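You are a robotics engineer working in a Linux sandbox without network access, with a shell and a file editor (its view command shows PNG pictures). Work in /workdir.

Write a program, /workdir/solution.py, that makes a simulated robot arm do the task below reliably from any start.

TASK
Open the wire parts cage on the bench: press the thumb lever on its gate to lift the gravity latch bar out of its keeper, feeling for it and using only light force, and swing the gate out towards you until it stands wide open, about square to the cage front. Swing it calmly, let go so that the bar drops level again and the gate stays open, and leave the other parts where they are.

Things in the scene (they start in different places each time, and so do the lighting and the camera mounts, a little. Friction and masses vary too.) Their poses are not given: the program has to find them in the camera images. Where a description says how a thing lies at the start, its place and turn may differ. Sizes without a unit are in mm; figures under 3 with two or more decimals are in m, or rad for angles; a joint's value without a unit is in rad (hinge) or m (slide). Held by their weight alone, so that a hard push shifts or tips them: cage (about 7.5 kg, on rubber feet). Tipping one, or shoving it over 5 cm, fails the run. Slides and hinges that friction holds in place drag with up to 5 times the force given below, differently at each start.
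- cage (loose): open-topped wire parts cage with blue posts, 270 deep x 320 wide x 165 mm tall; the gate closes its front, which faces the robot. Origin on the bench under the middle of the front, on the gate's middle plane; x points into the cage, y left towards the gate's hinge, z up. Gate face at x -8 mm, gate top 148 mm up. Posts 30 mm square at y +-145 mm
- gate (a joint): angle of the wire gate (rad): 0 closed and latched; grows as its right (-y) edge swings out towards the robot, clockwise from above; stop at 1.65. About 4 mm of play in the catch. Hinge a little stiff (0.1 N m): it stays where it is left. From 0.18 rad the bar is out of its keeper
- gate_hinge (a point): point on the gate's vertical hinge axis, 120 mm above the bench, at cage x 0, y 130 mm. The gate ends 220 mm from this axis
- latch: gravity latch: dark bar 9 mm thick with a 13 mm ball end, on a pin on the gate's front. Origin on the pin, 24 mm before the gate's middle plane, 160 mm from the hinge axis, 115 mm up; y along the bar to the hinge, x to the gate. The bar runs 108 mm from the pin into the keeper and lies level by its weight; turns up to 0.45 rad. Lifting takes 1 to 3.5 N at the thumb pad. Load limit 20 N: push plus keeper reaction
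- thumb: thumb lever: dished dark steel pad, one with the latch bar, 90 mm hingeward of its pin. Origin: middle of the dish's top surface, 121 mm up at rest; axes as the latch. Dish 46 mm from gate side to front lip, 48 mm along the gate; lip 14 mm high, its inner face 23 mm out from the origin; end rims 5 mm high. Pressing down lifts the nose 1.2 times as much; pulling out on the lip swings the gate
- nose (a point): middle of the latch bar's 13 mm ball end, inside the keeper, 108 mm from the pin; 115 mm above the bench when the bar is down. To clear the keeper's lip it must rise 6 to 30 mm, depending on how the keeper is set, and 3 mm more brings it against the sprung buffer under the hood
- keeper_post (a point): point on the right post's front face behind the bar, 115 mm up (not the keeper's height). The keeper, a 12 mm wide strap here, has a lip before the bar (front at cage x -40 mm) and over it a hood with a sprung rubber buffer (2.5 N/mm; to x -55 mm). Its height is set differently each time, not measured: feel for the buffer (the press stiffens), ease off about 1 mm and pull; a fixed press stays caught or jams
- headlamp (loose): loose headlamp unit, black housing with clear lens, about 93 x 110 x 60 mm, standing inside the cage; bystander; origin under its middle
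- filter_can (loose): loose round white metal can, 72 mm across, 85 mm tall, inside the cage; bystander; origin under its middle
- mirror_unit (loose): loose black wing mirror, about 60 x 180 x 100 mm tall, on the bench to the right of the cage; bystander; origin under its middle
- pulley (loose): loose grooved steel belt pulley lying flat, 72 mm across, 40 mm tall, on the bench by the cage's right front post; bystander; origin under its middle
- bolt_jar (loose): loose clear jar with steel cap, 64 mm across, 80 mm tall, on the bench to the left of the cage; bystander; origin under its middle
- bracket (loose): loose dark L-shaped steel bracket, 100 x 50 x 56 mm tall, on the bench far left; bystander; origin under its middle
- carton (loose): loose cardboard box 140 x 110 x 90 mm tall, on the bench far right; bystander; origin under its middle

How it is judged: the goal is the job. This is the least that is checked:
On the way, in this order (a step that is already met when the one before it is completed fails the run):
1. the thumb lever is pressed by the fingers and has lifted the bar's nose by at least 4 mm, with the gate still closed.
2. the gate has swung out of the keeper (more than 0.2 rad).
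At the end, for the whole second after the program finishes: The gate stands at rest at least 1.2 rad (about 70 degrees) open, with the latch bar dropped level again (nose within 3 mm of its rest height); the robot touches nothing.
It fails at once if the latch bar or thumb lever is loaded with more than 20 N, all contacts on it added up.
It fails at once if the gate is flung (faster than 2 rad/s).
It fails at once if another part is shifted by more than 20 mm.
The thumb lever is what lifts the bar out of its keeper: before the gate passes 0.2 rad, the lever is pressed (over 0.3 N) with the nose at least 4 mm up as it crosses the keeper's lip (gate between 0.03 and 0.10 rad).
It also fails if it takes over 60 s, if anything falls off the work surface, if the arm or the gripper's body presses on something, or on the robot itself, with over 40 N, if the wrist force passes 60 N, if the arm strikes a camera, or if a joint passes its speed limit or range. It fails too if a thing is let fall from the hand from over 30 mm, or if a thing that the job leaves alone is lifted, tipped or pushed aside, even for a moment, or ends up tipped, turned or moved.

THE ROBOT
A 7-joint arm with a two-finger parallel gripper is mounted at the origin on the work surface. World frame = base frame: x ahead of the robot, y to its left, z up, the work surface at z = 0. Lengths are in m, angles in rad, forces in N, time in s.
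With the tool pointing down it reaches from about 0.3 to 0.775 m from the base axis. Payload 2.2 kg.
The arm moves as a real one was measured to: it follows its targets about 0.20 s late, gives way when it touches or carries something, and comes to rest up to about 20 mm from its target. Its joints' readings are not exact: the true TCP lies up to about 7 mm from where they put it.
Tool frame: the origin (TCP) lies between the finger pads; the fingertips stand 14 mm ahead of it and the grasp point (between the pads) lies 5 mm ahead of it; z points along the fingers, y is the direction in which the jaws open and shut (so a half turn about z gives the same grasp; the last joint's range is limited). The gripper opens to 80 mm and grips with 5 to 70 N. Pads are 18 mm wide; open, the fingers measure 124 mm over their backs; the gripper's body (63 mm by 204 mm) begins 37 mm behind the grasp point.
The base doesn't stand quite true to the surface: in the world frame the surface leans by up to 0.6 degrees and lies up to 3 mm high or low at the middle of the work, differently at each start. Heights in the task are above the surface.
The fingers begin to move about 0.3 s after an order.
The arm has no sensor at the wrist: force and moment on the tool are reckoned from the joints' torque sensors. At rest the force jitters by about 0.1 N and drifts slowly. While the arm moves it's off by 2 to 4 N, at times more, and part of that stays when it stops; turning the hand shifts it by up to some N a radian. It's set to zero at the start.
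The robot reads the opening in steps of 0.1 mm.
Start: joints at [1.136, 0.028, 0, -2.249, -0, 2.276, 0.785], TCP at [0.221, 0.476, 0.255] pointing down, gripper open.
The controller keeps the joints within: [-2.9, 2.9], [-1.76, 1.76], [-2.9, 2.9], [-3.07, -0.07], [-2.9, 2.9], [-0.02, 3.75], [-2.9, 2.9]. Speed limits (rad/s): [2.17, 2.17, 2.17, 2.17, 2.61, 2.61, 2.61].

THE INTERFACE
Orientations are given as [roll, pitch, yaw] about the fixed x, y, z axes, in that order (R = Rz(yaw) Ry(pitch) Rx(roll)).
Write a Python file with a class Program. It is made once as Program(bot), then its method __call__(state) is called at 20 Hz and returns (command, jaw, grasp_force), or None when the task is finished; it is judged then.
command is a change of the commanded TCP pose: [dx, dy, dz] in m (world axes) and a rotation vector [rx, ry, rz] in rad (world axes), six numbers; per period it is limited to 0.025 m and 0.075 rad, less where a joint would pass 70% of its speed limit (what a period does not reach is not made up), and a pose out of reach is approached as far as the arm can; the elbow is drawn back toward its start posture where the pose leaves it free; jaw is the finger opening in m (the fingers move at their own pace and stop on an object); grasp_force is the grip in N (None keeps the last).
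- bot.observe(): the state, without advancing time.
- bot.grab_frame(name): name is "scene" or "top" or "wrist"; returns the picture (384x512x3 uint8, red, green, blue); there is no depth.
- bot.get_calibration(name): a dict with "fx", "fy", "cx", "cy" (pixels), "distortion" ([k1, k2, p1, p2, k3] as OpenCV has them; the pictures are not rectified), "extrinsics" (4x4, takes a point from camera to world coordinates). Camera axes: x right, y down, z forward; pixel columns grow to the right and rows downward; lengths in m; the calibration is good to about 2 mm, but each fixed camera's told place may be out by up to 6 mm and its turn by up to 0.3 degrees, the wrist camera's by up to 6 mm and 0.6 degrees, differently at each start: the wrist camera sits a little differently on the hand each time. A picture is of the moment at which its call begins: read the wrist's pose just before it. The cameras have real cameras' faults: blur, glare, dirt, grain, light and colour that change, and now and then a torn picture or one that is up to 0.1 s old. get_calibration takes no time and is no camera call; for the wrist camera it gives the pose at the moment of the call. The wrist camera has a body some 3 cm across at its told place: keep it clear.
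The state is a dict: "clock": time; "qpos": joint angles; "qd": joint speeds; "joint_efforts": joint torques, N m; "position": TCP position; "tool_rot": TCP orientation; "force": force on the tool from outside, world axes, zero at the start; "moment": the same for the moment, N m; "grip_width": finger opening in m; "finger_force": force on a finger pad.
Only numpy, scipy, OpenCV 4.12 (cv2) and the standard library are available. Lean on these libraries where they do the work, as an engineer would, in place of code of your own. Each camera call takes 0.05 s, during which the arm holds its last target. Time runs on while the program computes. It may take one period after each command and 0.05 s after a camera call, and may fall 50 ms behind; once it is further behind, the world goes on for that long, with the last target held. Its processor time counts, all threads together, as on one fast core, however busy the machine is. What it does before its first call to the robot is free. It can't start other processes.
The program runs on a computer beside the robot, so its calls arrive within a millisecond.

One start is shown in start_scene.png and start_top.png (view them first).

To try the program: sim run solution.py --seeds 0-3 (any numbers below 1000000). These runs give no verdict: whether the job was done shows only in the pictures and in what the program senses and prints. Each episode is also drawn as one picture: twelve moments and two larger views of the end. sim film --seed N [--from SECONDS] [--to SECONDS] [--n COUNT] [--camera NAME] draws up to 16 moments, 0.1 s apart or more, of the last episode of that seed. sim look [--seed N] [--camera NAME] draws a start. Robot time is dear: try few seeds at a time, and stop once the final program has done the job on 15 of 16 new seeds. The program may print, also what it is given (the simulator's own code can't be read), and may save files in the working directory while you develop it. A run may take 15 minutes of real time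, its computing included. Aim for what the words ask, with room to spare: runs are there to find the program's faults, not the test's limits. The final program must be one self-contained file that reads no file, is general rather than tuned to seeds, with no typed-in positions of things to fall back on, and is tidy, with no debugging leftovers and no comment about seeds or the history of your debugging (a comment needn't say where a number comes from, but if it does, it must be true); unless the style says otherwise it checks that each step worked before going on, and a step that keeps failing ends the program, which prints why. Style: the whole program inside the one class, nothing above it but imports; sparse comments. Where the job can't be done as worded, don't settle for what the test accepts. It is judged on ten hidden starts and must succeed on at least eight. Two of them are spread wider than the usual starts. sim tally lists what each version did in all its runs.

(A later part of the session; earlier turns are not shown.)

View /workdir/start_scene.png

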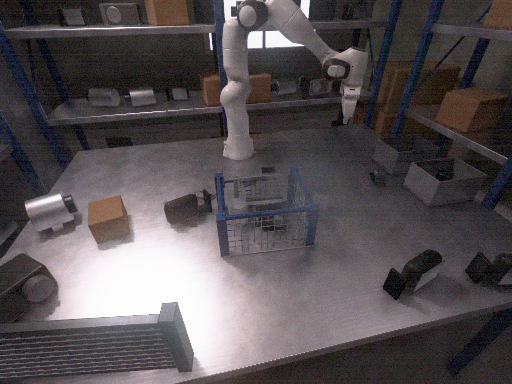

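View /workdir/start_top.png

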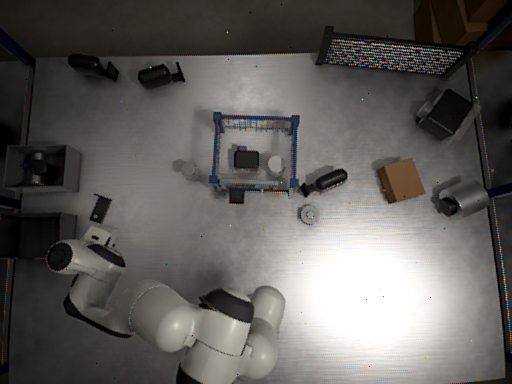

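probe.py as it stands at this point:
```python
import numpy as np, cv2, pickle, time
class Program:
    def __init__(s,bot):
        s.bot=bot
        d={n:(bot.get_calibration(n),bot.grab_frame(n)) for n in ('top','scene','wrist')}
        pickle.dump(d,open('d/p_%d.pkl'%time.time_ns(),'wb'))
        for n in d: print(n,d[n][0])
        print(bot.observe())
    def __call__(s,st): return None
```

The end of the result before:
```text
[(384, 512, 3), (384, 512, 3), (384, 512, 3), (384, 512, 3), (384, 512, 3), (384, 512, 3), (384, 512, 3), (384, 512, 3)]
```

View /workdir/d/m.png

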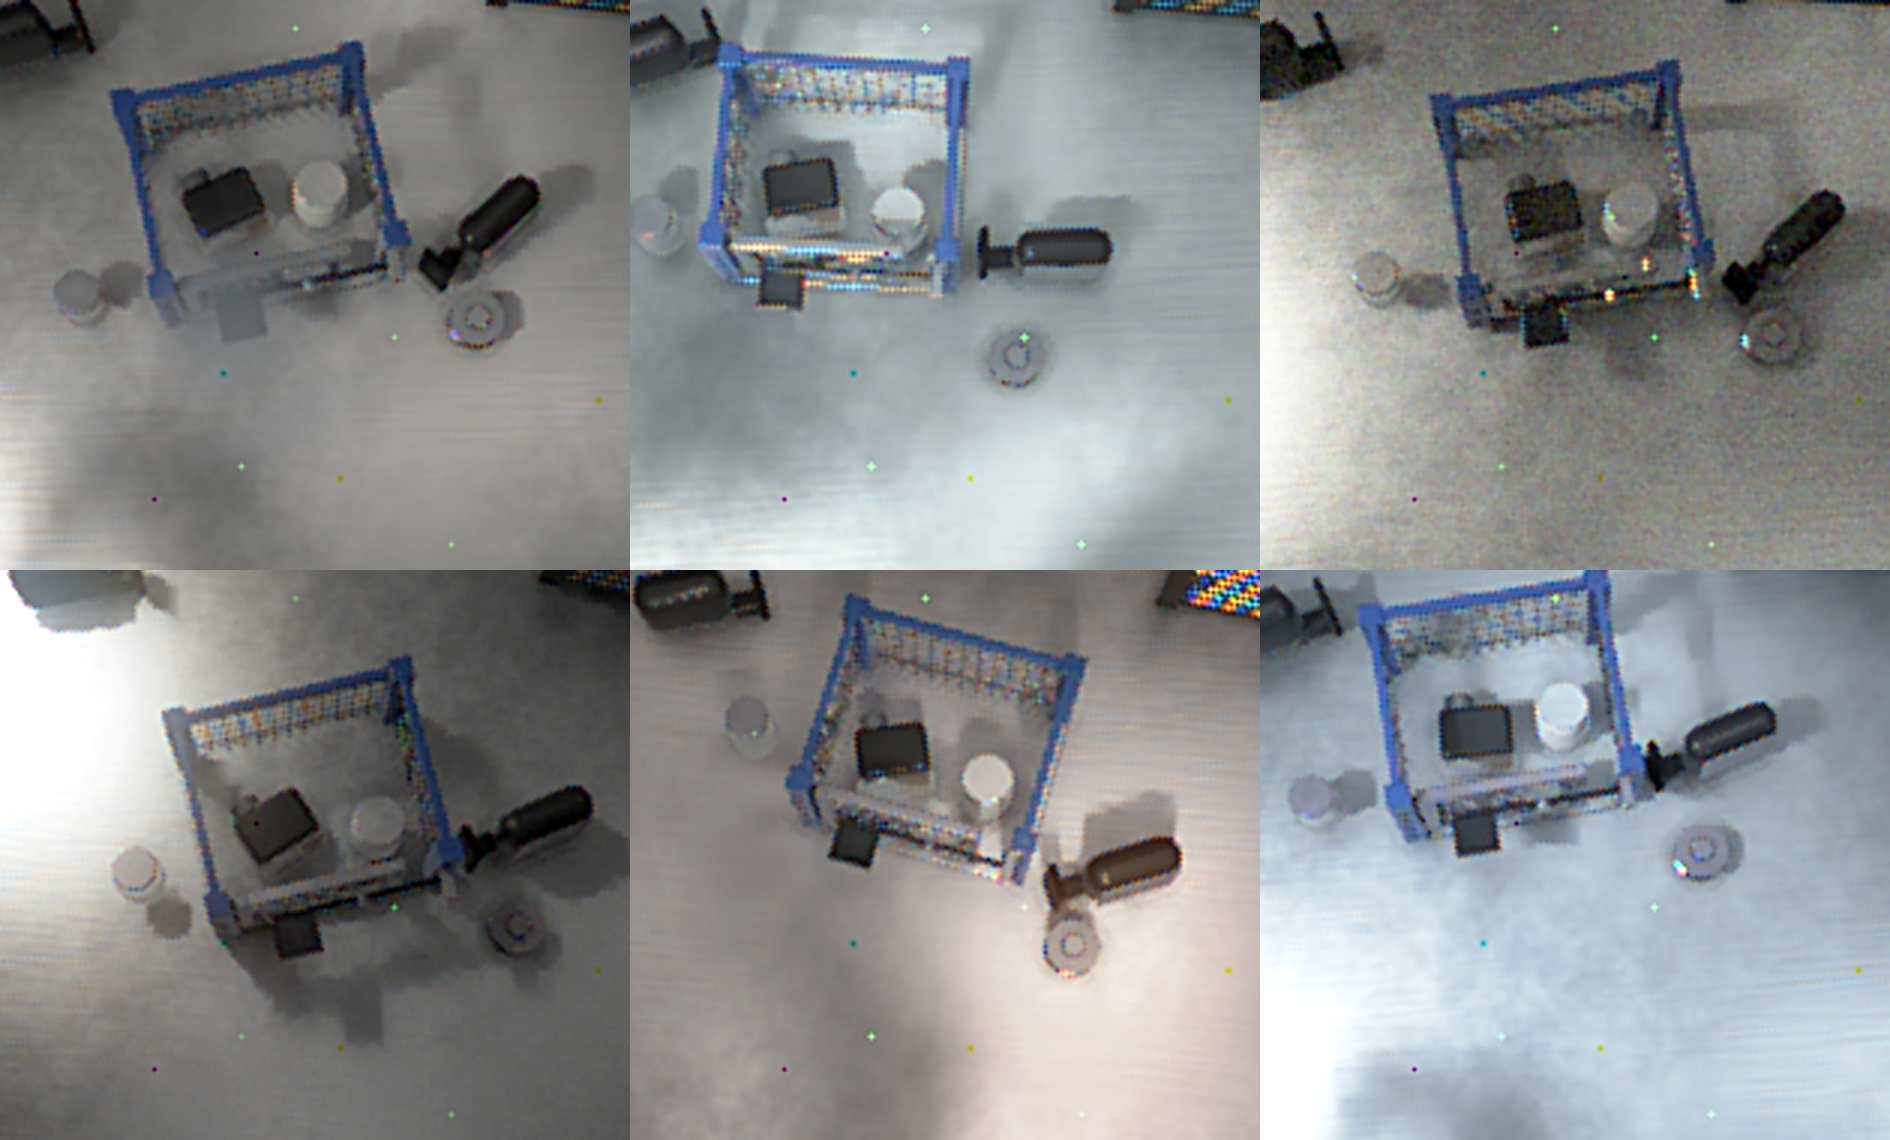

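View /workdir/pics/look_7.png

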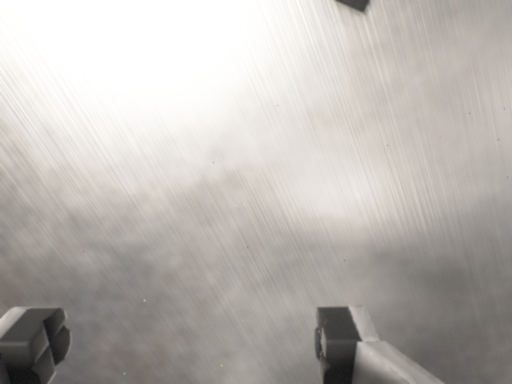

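```bash
cd /workdir; cat > u.py <<'E'
import numpy as np, cv2, pickle, glob
def proj(c,P):
    T=np.linalg.inv(c['extrinsics']); Q=P@T[:3,:3].T+T[:3,3]
    x=Q[...,0]/Q[...,2]; y=Q[...,1]/Q[...,2]; r=x*x+y*y; k=c['distortion']; f=1+k[0]*r+k[1]*r*r
    return np.stack([c['fx']*x*f+c['cx'],c['fy']*y*f+c['cy']],-1)
E
python3 -c "
from u import *
d=pickle.load(open(glob.glob('d/p_*')[0],'rb'))
c,im=d['top']
X,Y=np.meshgrid(np.arange(.9,.4,-.0005),np.arange(.25,-.25,-.0005),indexing='ij')
uv=proj(c,np.stack([X,Y,X*0+.165],-1)).astype('f')
cv2.imwrite('d/m.png',cv2.remap(im[...,::-1],uv,None,cv2.INTER_CUBIC))
"
```

View /workdir/d/m.png

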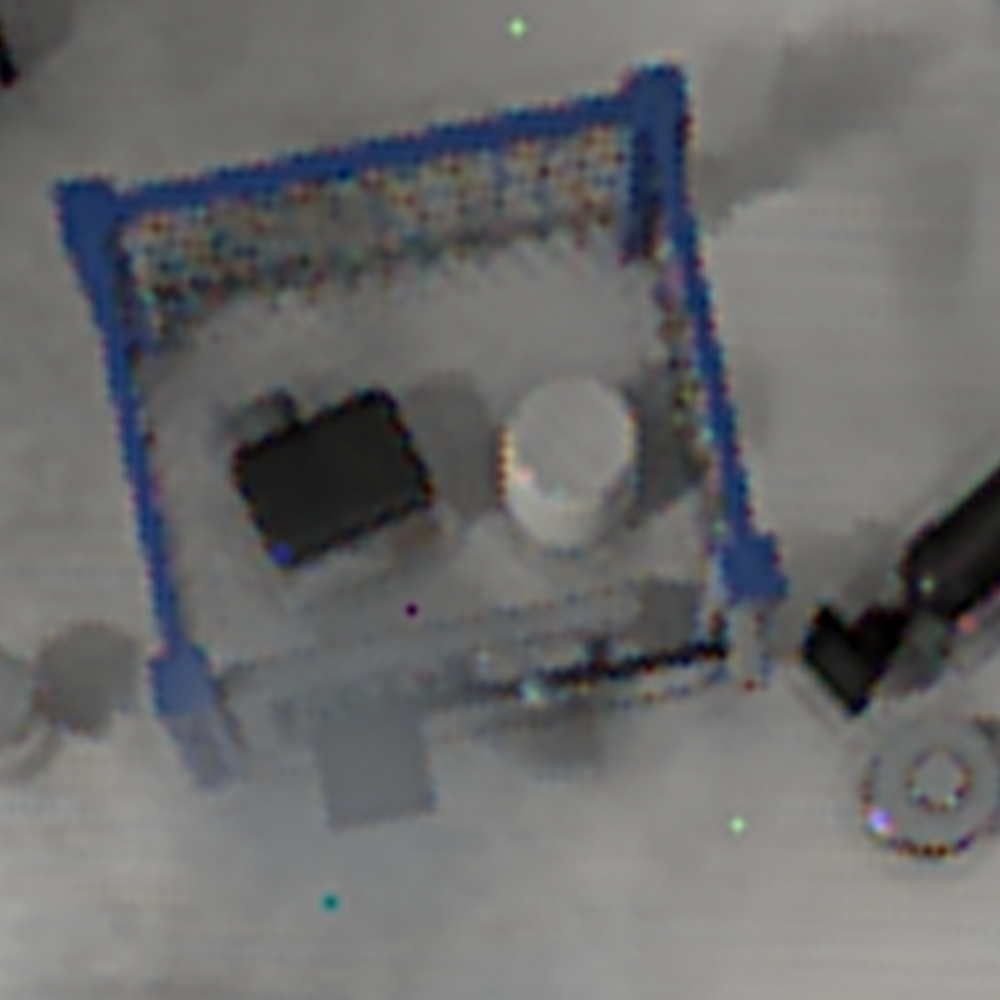

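```bash
cd /workdir; cat > base.py <<'E'
import numpy as np, cv2, pickle, time
from scipy.spatial.transform import Rotation as Rot
from scipy.optimize import minimize
class Base:
    def __init__(s,bot):
        s.bot=bot; s.st=bot.observe()
        s.cp=s.st['position'].copy(); s.cR=Rot.from_euler('xyz',s.st['tool_rot'])
        s.jaw=.08; s.log=[]; s.pics=[]; s.tag=''
        s.g=s.run()
    def __call__(s,st):
        s.st=st
        s.log.append(dict(st,cp=s.cp.copy(),cR=s.cR.as_rotvec(),tag=s.tag))
        try: p,R=next(s.g)
        except StopIteration:
            f='d/r_%d.pkl'%(time.time_ns()//10**6%10**8); print(f)
            pickle.dump(dict(log=s.log,pics=s.pics,cage=s.cage),open(f,'wb')); return None
        d=np.r_[p-s.cp,(R*s.cR.inv()).as_rotvec()]; s.cp=p.copy(); s.cR=R
        return d,s.jaw,20
    def snap(s,n='wrist'):
        c=s.bot.get_calibration(n); st=s.bot.observe(); im=s.bot.grab_frame(n); s.pics.append((n,c,im,st,s.tag)); return c,im
    @staticmethod
    def proj(c,P):
        T=np.linalg.inv(c['extrinsics']); Q=P@T[:3,:3].T+T[:3,3]
        x=Q[...,0]/Q[...,2]; y=Q[...,1]/Q[...,2]; r=x*x+y*y; k=c['distortion']; f=1+k[0]*r+k[1]*r*r
        return np.stack([c['fx']*x*f+c['cx'],c['fy']*y*f+c['cy']],-1)
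    def find(s,c,im):
        g=.004
        X,Y=np.meshgrid(np.arange(.2,1.15,g),np.arange(-.55,.55,g),indexing='ij')
        f=cv2.GaussianBlur(im.astype('f'),(0,0),.8)
        b=(f[...,2]-f[...,:2].mean(-1))/(f.mean(-1)+20)
        m=cv2.remap(np.clip(b,-.1,.5),s.proj(c,np.stack([X,Y,X*0+.16],-1)).astype('f'),None,cv2.INTER_LINEAR)
        a,bb=np.meshgrid(np.arange(-56,57)*g,np.arange(-56,57)*g,indexing='ij')
        best=(-1,)
        for yaw in np.arange(-.8,.8,.02):
            x=a*np.cos(yaw)+bb*np.sin(yaw); y=abs(-a*np.sin(yaw)+bb*np.cos(yaw))
            box=lambda u,v,hu,hv: np.clip((hu-abs(u))/g+.5,0,1)*np.clip((hv-abs(v))/g+.5,0,1)
            t=np.maximum.reduce([box(x,y-.145,.12,.007),box(x-.12,y,.007,.145),box(abs(x)-.12,y-.145,.015,.015)])
            r=cv2.matchTemplate(m,t.astype('f'),cv2.TM_CCOEFF_NORMED); _,v,_,(j,i)=cv2.minMaxLoc(r)
            if v>best[0]: best=(v,X[i+56,j+56]-.12*np.cos(yaw),Y[i+56,j+56]-.12*np.sin(yaw),yaw)
        print('cage',np.round(best,4)); return np.array(best[1:])
    def W(s,p): return Rot.from_euler('z',s.cage[2]).apply(p)+np.r_[s.cage[:2],0]
    def ori(s,tilt,yaw=0): return Rot.from_euler('z',s.cage[2]+yaw)*Rot.from_euler('y',-tilt)*Rot.from_euler('xyz',[np.pi,0,np.pi])
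    def move(s,p,R,T):
        p0,R0=s.cp.copy(),s.cR; rv=(R*R0.inv()).as_rotvec(); n=int(T*20)
        for i in range(1,n+1):
            u=(1-np.cos(np.pi*i/n))/2
            yield p0+(p-p0)*u,Rot.from_rotvec(rv*u)*R0
    def hold(s,T):
        for i in range(int(T*20)): yield s.cp,s.cR
E
cat > p1.txt <<'E'
class Program(Base):
    def run(s):
        s.cage=s.find(*s.snap('top')); s.snap(); s.jaw=0
        yield from s.move(s.W([-.10,.03,.28]),s.ori(.2),3); yield from s.hold(.8); s.snap()
        yield from s.move(s.W([-.10,.0,.20]),s.ori(.35),1.2); yield from s.hold(.8); s.snap()
        yield from s.move(s.W([-.09,.06,.17]),s.ori(.35),1.2); yield from s.hold(.8); s.snap()
        yield from s.move(s.W([-.055,.06,.17]),s.ori(.35),1.0); yield from s.hold(.8); s.snap()
        yield from s.move(s.W([-.12,.0,.17]),s.ori(.75),1.5); yield from s.hold(.8); s.snap()
E
cat base.py p1.txt > probe.py; sim run probe.py --seeds 0-1
```

```text
seed 0: ran (13.55 s)
  peaks (forces smoothed over 0.04 s; joint_speed as a share of its limit): {'wrist_N': 0.63, 'joint_speed': 0.7}
  printed:
    cage [0.8699 0.5904 0.0182 0.2   ]
    d/r_88742227.pkl
seed 1: ran (13.7 s, 0.15 s of it while the program computed)
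  peaks (forces smoothed over 0.04 s; joint_speed as a share of its limit): {'wrist_N': 0.71, 'joint_speed': 0.7}
  printed:
    cage [ 0.8094  0.6046  0.13   -0.1   ]
    d/r_88742350.pkl
seed 0 drawn, picture: /workdir/pics/film_3_0.png
seed 1 drawn, picture: /workdir/pics/film_3_1.png
2 run
```

```bash
cd /workdir; cat > show.py <<'E'
from u import *
import sys
np.set_printoptions(precision=4,suppress=True,linewidth=200)
ims=[]
for f in sys.argv[1:]:
    d=pickle.load(open(f,'rb'))
    ims+=[p[2][...,::-1] for p in d['pics'] if p[0]=='wrist']
while len(ims)%3: ims.append(ims[0]*0)
cv2.imwrite('d/m.png',np.vstack([np.hstack(ims[i:i+3]) for i in range(0,len(ims),3)]))
E
python3 show.py d/r_*; python3 -c "
from u import *
from scipy.spatial.transform import Rotation as Rot
np.set_printoptions(precision=2,suppress=True,linewidth=200)
d=pickle.load(open(sorted(glob.glob('d/r_*'))[0],'rb'))
for l in d['log'][::4]: print(round(l['clock'],2),l['cp']*1e3,(l['position']-l['cp'])*1e3,(Rot.from_euler('xyz',l['tool_rot'])*Rot.from_rotvec(l['cR']).inv()).as_rotvec(),l['force'],l['moment'],l['qpos'][6:])
"; python3 -c "import matplotlib"
```

View /workdir/d/m.png

```text
0.0 [220.14 474.   251.41] [0. 0. 0.] [ 0.  0. -0.] [0. 0. 0.] [-0. -0. -0.] [0.79]
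0.3 [223.05 469.13 251.72] [-2.9   4.86 -0.33] [ 0.    0.   -0.02] [-0.29 -0.58  0.2 ] [-0.1   0.05  0.03] [0.79]
0.5 [231.65 454.71 252.65] [-9.93 16.92 -2.86] [ 0.    0.01 -0.07] [-0.87 -0.09 -1.38] [-0.07  0.05  0.02] [0.76]
0.7 [245.56 431.39 254.14] [-13.25  28.76  -7.28] [ 0.    0.02 -0.12] [-1.93  1.09 -1.77] [ 0.14  0.23 -0.  ] [0.67]
0.9 [264.19 400.17 256.14] [-14.52  37.34  -8.61] [ 0.01  0.02 -0.16] [-1.17  1.9  -1.65] [ 0.32  0.12 -0.07] [0.52]
1.1 [286.71 362.43 258.56] [-16.23  43.29  -8.17] [ 0.01  0.02 -0.19] [-2.41  1.31 -1.55] [ 0.24  0.37 -0.04] [0.32]
1.3 [312.14 319.81 261.29] [-17.76  46.46  -7.5 ] [ 0.    0.03 -0.22] [-4.43  1.21 -0.61] [ 0.25  0.75 -0.05] [0.09]
1.5 [339.36 274.18 264.21] [-18.75  47.34  -6.56] [-0.    0.03 -0.24] [-4.6   2.5  -1.17] [ 0.47  0.81 -0.15] [-0.18]
1.7 [367.2  227.52 267.2 ] [-19.04  46.66  -5.99] [-0.    0.04 -0.25] [-6.31 -1.35 -0.94] [-0.16  1.17 -0.11] [-0.48]
1.9 [394.42 181.89 270.12] [-19.22  44.27  -5.54] [ 0.    0.04 -0.25] [-5.5  -3.39 -1.23] [-0.51  1.06 -0.08] [-0.8]
2.1 [419.85 139.27 272.85] [-19.21  40.53  -4.97] [ 0.    0.04 -0.23] [-7.17 -3.14 -2.13] [-0.44  1.36 -0.22] [-1.12]
2.3 [442.37 101.53 275.27] [-19.22  35.72  -4.93] [ 0.01  0.04 -0.21] [-6.94 -2.27 -1.45] [-0.35  1.36 -0.29] [-1.43]
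2.5 [461.    70.31 277.27] [-20.78  28.95  -6.27] [ 0.01  0.04 -0.17] [-6.07 -4.58 -3.  ] [-0.69  1.23 -0.27] [-1.72]
2.7 [474.91  46.99 278.76] [-20.82  21.44  -3.33] [ 0.    0.03 -0.13] [-6.89 -5.8  -3.18] [-0.94  1.43 -0.36] [-1.97]
2.9 [483.52  32.57 279.69] [-18.09  14.32  -0.94] [ 0.    0.03 -0.09] [-5.28 -6.   -1.5 ] [-1.02  1.16 -0.32] [-2.17]
3.1 [486.43  27.69 280.  ] [-12.77   6.31  -0.71] [ 0.    0.03 -0.04] [-5.67 -6.21 -1.63] [-1.11  1.24 -0.37] [-2.3]
3.3 [486.43  27.69 280.  ] [-9.04  0.84 -1.41] [-0.    0.03 -0.01] [-6.73 -6.07 -1.16] [-1.1   1.4  -0.41] [-2.35]
3.5 [486.43  27.69 280.  ] [-8.51  1.81 -1.55] [-0.01  0.03 -0.01] [-8.34 -5.07 -0.5 ] [-0.97  1.65 -0.46] [-2.37]
3.7 [486.43  27.69 280.  ] [-8.48  2.18 -1.61] [-0.01  0.03 -0.01] [-7.98 -5.5  -1.84] [-0.98  1.61 -0.46] [-2.38]
3.9 [486.43  27.69 280.  ] [-8.39  1.91 -1.52] [-0.01  0.03 -0.01] [-7.71 -6.21 -1.84] [-1.1   1.57 -0.46] [-2.39]
4.15 [486.82  25.73 274.64] [-8.36  3.62  3.73] [-0.01  0.04 -0.01] [-7.34 -4.74 -1.26] [-0.88  1.48 -0.4 ] [-2.4]
4.35 [487.92  20.34 260.  ] [-5.7   6.98 15.47] [-0.01  0.05 -0.01] [-7.32 -7.39 -3.86] [-1.19  1.6  -0.49] [-2.42]
4.55 [489.41  12.99 240.  ] [-4.21  8.98 21.39] [-0.01  0.06 -0.01] [-6.1  -5.77 -1.69] [-1.05  1.37 -0.43] [-2.45]
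4.75 [490.9    5.64 220.  ] [-4.43  9.21 20.62] [-0.01  0.06 -0.01] [-5.69 -7.45 -2.97] [-1.26  1.4  -0.48] [-2.51]
4.95 [491.99   0.26 205.36] [-4.69  7.84 15.12] [-0.    0.06 -0.01] [-6.09 -6.49 -3.41] [-1.14  1.53 -0.5 ] [-2.59]
5.15 [492.39  -1.71 200.  ] [-4.29  4.62  5.67] [-0.    0.04 -0.01] [-7.7  -7.16 -1.72] [-1.3   1.73 -0.58] [-2.68]
5.35 [492.39  -1.71 200.  ] [-3.47  2.04 -0.4 ] [-0.    0.04 -0.01] [-6.   -5.36 -2.97] [-0.98  1.57 -0.45] [-2.71]
5.55 [492.39  -1.71 200.  ] [-3.15  2.05 -0.53] [-0.    0.03 -0.01] [-5.69 -6.07 -2.32] [-1.09  1.48 -0.48] [-2.72]
5.75 [492.39  -1.71 200.  ] [-3.09  2.12 -0.47] [-0.    0.03 -0.  ] [-5.72 -6.35 -2.46] [-1.14  1.49 -0.5 ] [-2.72]
5.95 [492.39  -1.71 200.  ] [-3.09  2.14 -0.47] [-0.    0.03 -0.  ] [-5.6  -6.39 -2.66] [-1.14  1.49 -0.49] [-2.72]
6.2 [492.24   2.36 197.99] [-2.94 -1.64  1.55] [-0.    0.03 -0.  ] [-4.87 -6.48 -2.66] [-1.15  1.36 -0.47] [-2.72]
6.4 [491.86  13.49 192.5 ] [-2.47 -8.96  6.43] [-0.    0.03  0.  ] [-5.22 -7.17 -1.49] [-1.28  1.36 -0.52] [-2.72]
6.6 [491.33  28.69 185.  ] [ -2.71 -14.76   9.21] [-0.01  0.03  0.01] [-5.7  -7.71 -1.33] [-1.38  1.43 -0.56] [-2.72]
6.8 [490.8   43.89 177.5 ] [ -2.92 -15.32   9.25] [-0.01  0.03  0.02] [-7.74 -5.85 -3.  ] [-1.03  1.86 -0.55] [-2.69]
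7.0 [490.41  55.01 172.01] [ -3.19 -10.44   6.88] [-0.01  0.03  0.02] [-6.68 -6.6  -3.86] [-1.15  1.72 -0.56] [-2.66]
7.2 [490.27  59.08 170.  ] [-3.98 -2.63  2.71] [-0.01  0.03  0.02] [-4.7  -4.2  -2.87] [-0.78  1.33 -0.37] [-2.63]
7.4 [490.27  59.08 170.  ] [-4.52  2.46  0.01] [-0.01  0.03  0.02] [-5.35 -7.65 -2.48] [-1.37  1.43 -0.56] [-2.62]
7.6 [490.27  59.08 170.  ] [-4.38  1.71 -0.16] [-0.01  0.03  0.02] [-3.79 -6.21 -2.86] [-1.09  1.17 -0.43] [-2.62]
7.8 [490.27  59.08 170.  ] [-4.29  1.17 -0.21] [-0.01  0.03  0.01] [-3.69 -5.05 -3.29] [-0.9   1.2  -0.37] [-2.62]
8.0 [490.27  59.08 170.  ] [-4.3   1.37 -0.25] [-0.    0.03  0.01] [-3.92 -5.51 -2.68] [-1.    1.2  -0.41] [-2.62]
8.25 [493.54  59.75 170.  ] [-7.55  0.76 -0.29] [-0.    0.03  0.01] [-4.03 -5.7  -2.22] [-1.02  1.21 -0.41] [-2.62]
8.45 [502.12  61.49 170.  ] [-15.39  -0.48  -0.  ] [-0.    0.03  0.01] [-5.38 -5.65 -1.44] [-1.06  1.38 -0.44] [-2.62]
8.65 [512.72  63.63 170.  ] [-19.17  -1.16   1.45] [-0.    0.02  0.01] [-6.74 -6.66 -1.32] [-1.2   1.61 -0.55] [-2.61]
8.85 [521.29  65.37 170.  ] [-17.33  -0.9    1.77] [-0.    0.02  0.01] [-6.36 -5.71 -1.59] [-1.06  1.58 -0.51] [-2.61]
9.05 [524.57  66.04 170.  ] [-11.58   0.16   0.9 ] [-0.    0.01  0.01] [-7.71 -7.49 -3.5 ] [-1.27  1.92 -0.66] [-2.61]
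9.25 [524.57  66.04 170.  ] [-7.34  0.91 -0.29] [-0.    0.01  0.01] [-6.39 -6.71 -0.94] [-1.25  1.56 -0.57] [-2.6]
9.45 [524.57  66.04 170.  ] [-6.62  0.92 -0.66] [-0.    0.01  0.01] [-5.96 -6.23 -1.5 ] [-1.15  1.51 -0.52] [-2.6]
9.65 [524.57  66.04 170.  ] [-6.56  0.9  -0.69] [-0.    0.01  0.01] [-5.88 -6.83 -1.58] [-1.24  1.51 -0.54] [-2.6]
9.85 [524.57  66.04 170.  ] [-6.55  0.9  -0.75] [-0.    0.01  0.01] [-5.55 -7.08 -1.35] [-1.3   1.45 -0.56] [-2.59]
10.1 [522.33  62.94 170.  ] [-4.29  3.87 -0.8 ] [-0.01  0.03  0.01] [-5.79 -6.7  -0.54] [-1.25  1.42 -0.54] [-2.59]
10.3 [516.    54.17 170.  ] [ 2.97 10.65 -0.19] [-0.01  0.07  0.  ] [-4.47 -6.44 -1.43] [-1.2   1.32 -0.52] [-2.59]
10.5 [506.68  41.26 170.  ] [ 9.82 17.47 -1.11] [-0.    0.09 -0.01] [-6.31 -5.84 -2.23] [-1.04  1.7  -0.56] [-2.72]
10.7 [495.97  26.43 170.  ] [13.27 26.19 -3.38] [-0.01  0.14  0.  ] [-5.07 -5.15 -1.6 ] [-1.    1.52 -0.5 ] [-2.83]
10.9 [485.73  12.25 170.  ] [17.85 31.63 -2.7 ] [-0.02  0.18 -0.  ] [-4.66 -5.45 -3.87] [-0.96  1.66 -0.52] [-2.86]
11.1 [477.73   1.17 170.  ] [19.11 32.74 -2.45] [-0.03  0.2  -0.  ] [-6.14 -6.89 -3.88] [-1.17  1.95 -0.72] [-2.87]
11.3 [473.35  -4.9  170.  ] [16.56 23.32 -3.56] [-0.05  0.18  0.  ] [-6.43 -5.91 -3.06] [-0.98  1.96 -0.68] [-2.84]
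11.5 [472.78  -5.68 170.  ] [13.08 17.4  -5.18] [-0.04  0.16  0.  ] [-5.62 -6.42 -4.23] [-1.04  1.96 -0.72] [-2.8]
11.7 [472.78  -5.68 170.  ] [12.56 21.36 -4.58] [-0.03  0.15  0.01] [-4.47 -6.14 -3.26] [-1.07  1.75 -0.68] [-2.76]
11.9 [472.78  -5.68 170.  ] [12.94 20.58 -4.93] [-0.03  0.15  0.01] [-2.77 -6.74 -4.07] [-1.13  1.58 -0.67] [-2.73]
12.1 [472.78  -5.68 170.  ] [12.91 20.33 -6.2 ] [-0.02  0.15  0.01] [-4.15 -6.69 -3.84] [-1.13  1.75 -0.72] [-2.7]
Traceback (most recent call last):
  File "<string>", line 1, in <module>
    import matplotlib
ModuleNotFoundError: No module named 'matplotlib'
```

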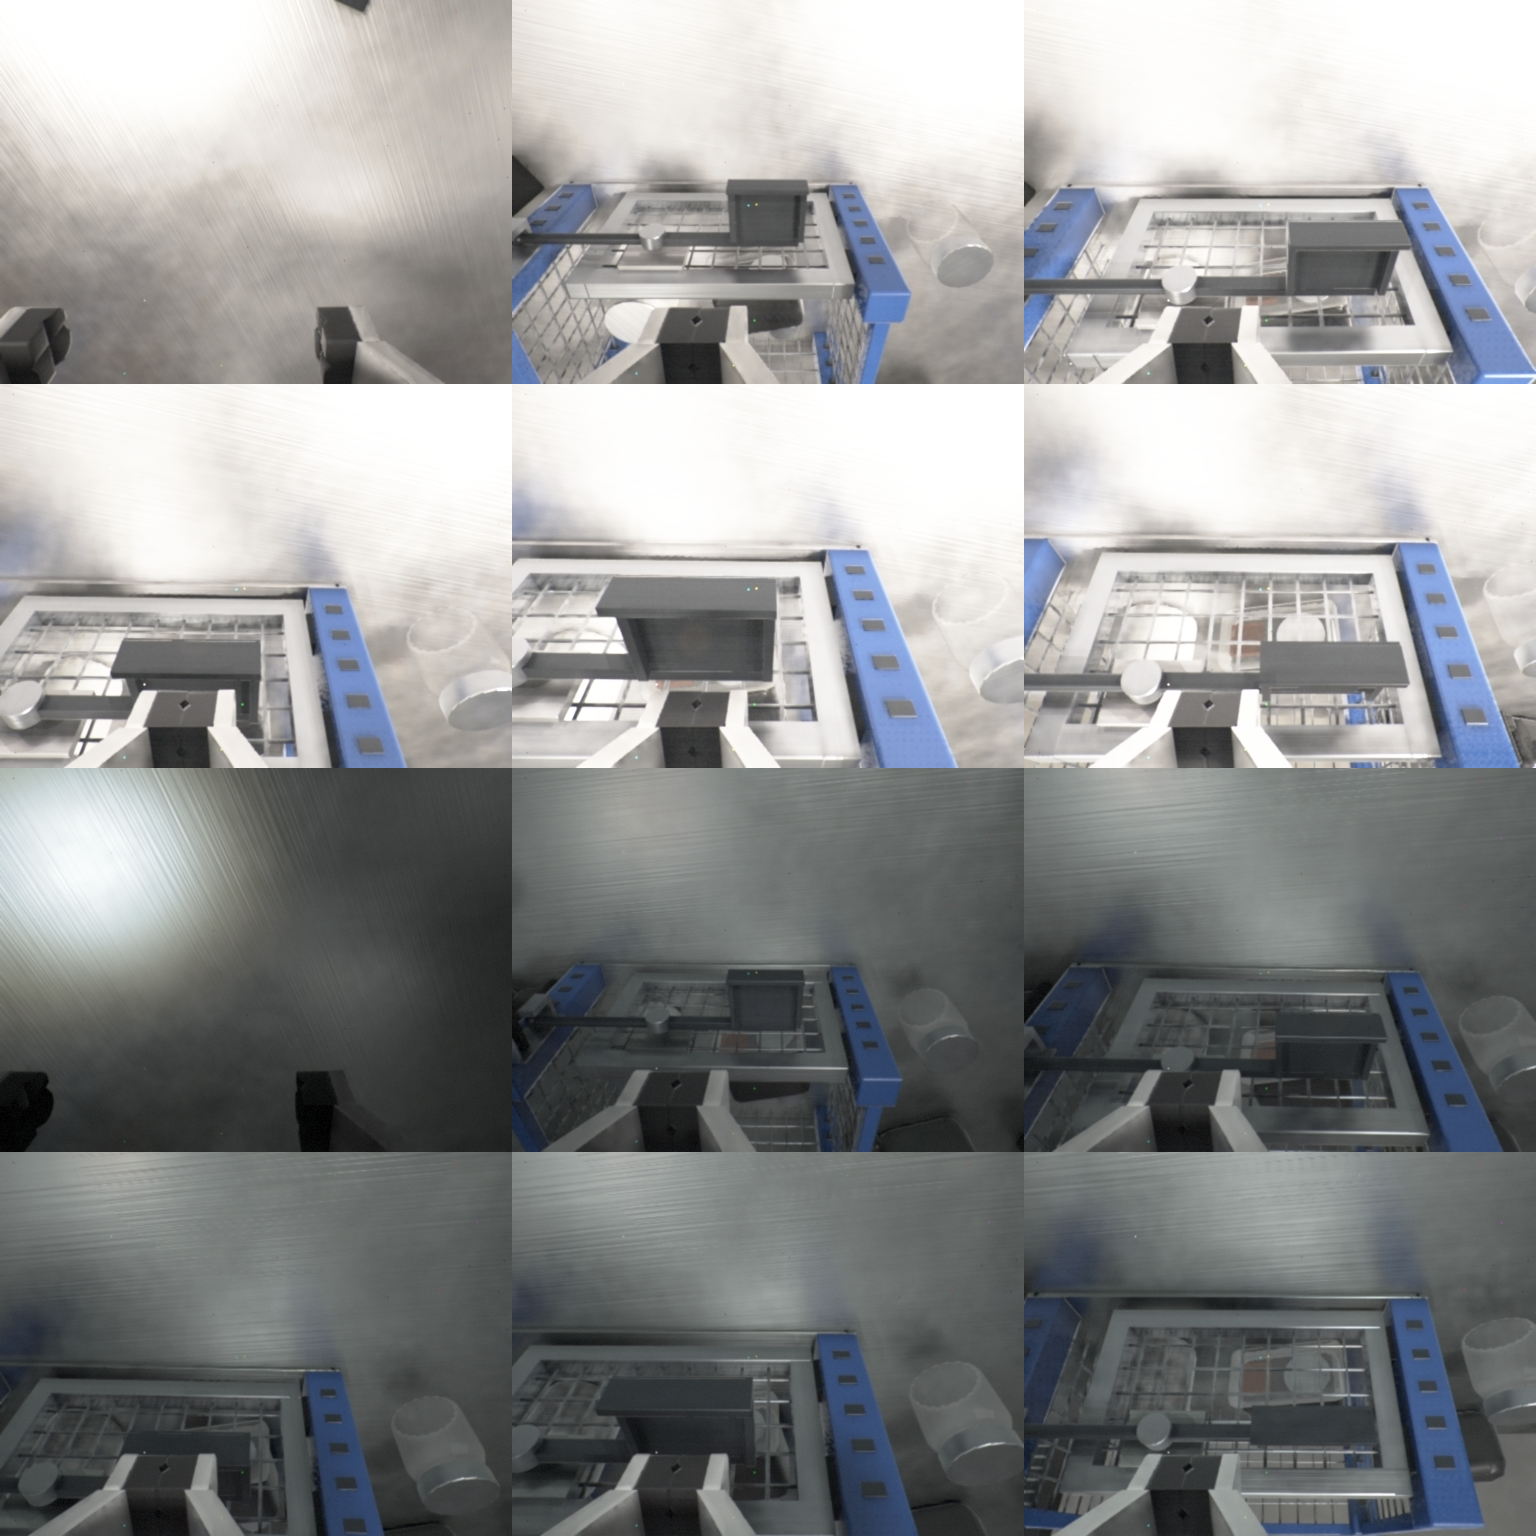

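```bash
cd /workdir; cat >> u.py <<'E'
from scipy.spatial.transform import Rotation as Rot
np.set_printoptions(precision=3,suppress=True,linewidth=200)
def fk(q):
    a=[0,0,0,.0825,-.0825,0,.088]; d=[.333,0,.316,0,.384,0,0]; al=np.array([0,-1,1,1,-1,1,1])*np.pi/2
    R=np.eye(3); p=np.zeros(3); Z=[];P=[]
    for i in range(7):
        p=p+R[:,0]*a[i]; R=R@Rot.from_euler('XZ',[al[i],q[i]]).as_matrix(); p=p+R[:,2]*d[i]; Z.append(R[:,2]);P.append(p)
    return np.array(Z),np.array(P),R
def jac(l):
    Z,P,R=fk(l['qpos']); return np.c_[np.cross(Z,l['position']-P),Z]
E
python3 -c "
from u import *
for f in sorted(glob.glob('d/r_*')):
  d=pickle.load(open(f,'rb'))
  for n,c,im,st,_ in d['pics'][1:4]:
    R=Rot.from_euler('xyz',st['tool_rot']); E=c['extrinsics']
    Z,P,R7=fk(st['qpos'])
    print(R.inv().apply(E[:3,3]-st['position'])*1e3,(R.inv()*Rot.from_matrix(E[:3,:3])).as_euler('xyz'),proj(c,st['position']+R.apply([.009,0,.005])),R7.T@(st['position']-P[-1])*1e3)
  T=np.array([jac(l)@np.r_[l['force'],l['moment']] for l in d['log']])
  print(T[::10]); print(T[70:].std(0))
d=pickle.load(open(sorted(glob.glob('d/r_*'))[0],'rb'))
for k in (2,3,5): cv2.imwrite('d/v%d.png'%k,cv2.resize(d['pics'][k][2][134:,:,::-1],None,fx=4,fy=4,interpolation=cv2.INTER_CUBIC)[:,:2000])
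"
```

View /workdir/d/v2.png

View /workdir/d/v3.png

View /workdir/d/v5.png

```text
[ 76.051  22.851 -79.327] [-0.357  0.001  1.571] [179.286 303.976] [ -0.   -0.  205.6]
[ 76.054  22.84  -79.335] [-0.357  0.001  1.571] [179.323 303.959] [  0.    0.  205.6]
[ 76.055  22.843 -79.328] [-0.357  0.001  1.571] [179.302 303.985] [  0.    0.  205.6]
[[-0.003  0.001 -0.003 -0.001  0.    -0.001  0.003]
 [ 0.465  0.726  0.468 -0.664  0.113 -0.176 -0.02 ]
 [ 1.298  0.728  1.253 -0.751  0.628 -0.131  0.025]
 [ 1.506  1.397  1.217 -2.309  0.994 -0.746  0.093]
 [-0.188  2.562 -0.558 -5.386  0.573 -3.073  0.106]
 [-2.314  3.274 -2.51  -5.365 -0.22  -3.51   0.186]
 [-3.115  2.746 -3.073 -3.935 -0.681 -2.942  0.215]
 [-2.719  3.052 -2.754 -5.32  -0.435 -3.659  0.33 ]
 [-2.454  2.747 -2.427 -4.783 -0.435 -3.237  0.293]
 [-3.752  3.578 -3.638 -4.95  -0.543 -3.032  0.252]
 [-4.051  4.143 -4.007 -5.854  0.04  -2.803  0.281]
 [-3.498  4.038 -3.482 -5.314  0.11  -2.409  0.235]
 [-3.641  3.844 -3.617 -4.67   0.07  -2.04   0.187]
 [-2.967  3.811 -2.963 -4.754  0.179 -2.13   0.189]
 [-2.143  3.833 -2.144 -5.059  0.296 -2.387  0.199]
 [-2.832  3.846 -2.861 -4.802  0.321 -2.157  0.162]
 [-2.935  3.472 -2.979 -4.539  0.32  -2.031  0.161]
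 [-2.758  4.269 -2.804 -5.634  0.38  -2.62   0.228]
 [-3.617  3.625 -3.769 -5.587  0.412 -2.564  0.241]
 [-3.869  3.818 -4.046 -5.552  0.401 -2.523  0.208]
 [-3.566  3.217 -3.751 -4.589  0.377 -2.094  0.18 ]
 [-3.236  2.949 -3.595 -5.379  0.957 -1.818  0.196]
 [-3.454  1.064 -4.301 -5.882  1.714 -2.407  0.259]
 [-3.608  0.315 -4.488 -3.972  1.684 -2.045  0.158]]
[0.466 1.16  0.61  0.707 0.654 0.45  0.049]
[ 76.054  22.844 -79.327] [-0.357  0.001  1.571] [179.303 303.976] [ -0.   -0.  205.6]
[ 76.067  22.86  -79.334] [-0.357  0.001  1.571] [179.243 304.   ] [  0.    0.  205.6]
[ 76.049  22.839 -79.336] [-0.357  0.001  1.571] [179.327 303.947] [  0.    0.  205.6]
[[ 0.002 -0.006  0.002  0.006 -0.005  0.006 -0.002]
 [ 1.219  0.737  1.228 -0.111  0.205  0.12  -0.146]
 [-0.103 -0.739 -0.103  1.382  0.057  0.671  0.051]
 [ 0.566  0.235  0.552  0.662  0.215  0.529  0.076]
 [ 1.894 -0.678  1.848  2.732  0.854  1.65   0.509]
 [ 1.747 -0.079  1.701  1.448  0.735  0.969  0.509]
 [ 2.421  0.354  2.368  0.788  0.839  0.76   0.541]
 [ 3.304  0.591  3.243  0.403  1.078  0.681  0.636]
 [ 3.855  0.348  3.791  0.174  1.214  0.453  0.635]
 [ 3.021 -0.778  3.002  1.753  0.909  0.899  0.616]
 [ 3.033 -0.334  3.082  0.146  0.566  0.304  0.497]
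 [ 2.723 -0.464  2.779  0.117  0.433  0.255  0.38 ]
 [ 2.931 -0.     2.993 -0.677  0.415 -0.012  0.369]
 [ 3.518  0.111  3.64   0.27   0.549  0.634  0.582]
 [ 2.56  -0.375  2.743  0.602  0.426  0.572  0.386]
 [ 2.883 -1.013  3.101  1.44   0.555  0.927  0.515]
 [ 2.873 -1.162  3.091  1.411  0.558  0.885  0.504]
 [ 3.077 -0.389  3.321  0.284  0.442  0.484  0.401]
 [ 3.932  0.056  4.258  0.164  0.506  0.574  0.52 ]
 [ 3.85  -0.195  4.169  0.077  0.482  0.466  0.473]
 [ 3.586 -1.733  3.865  2.167  0.626  1.21   0.597]
 [ 3.627 -0.288  4.01  -0.291  0.36   1.384  0.491]
 [ 2.571 -0.66   2.849 -0.22   0.678  1.81   0.439]
 [ 2.472  0.355  2.767 -0.952  0.535  1.767  0.33 ]]
[0.485 0.528 0.523 0.763 0.201 0.535 0.09 ]
```

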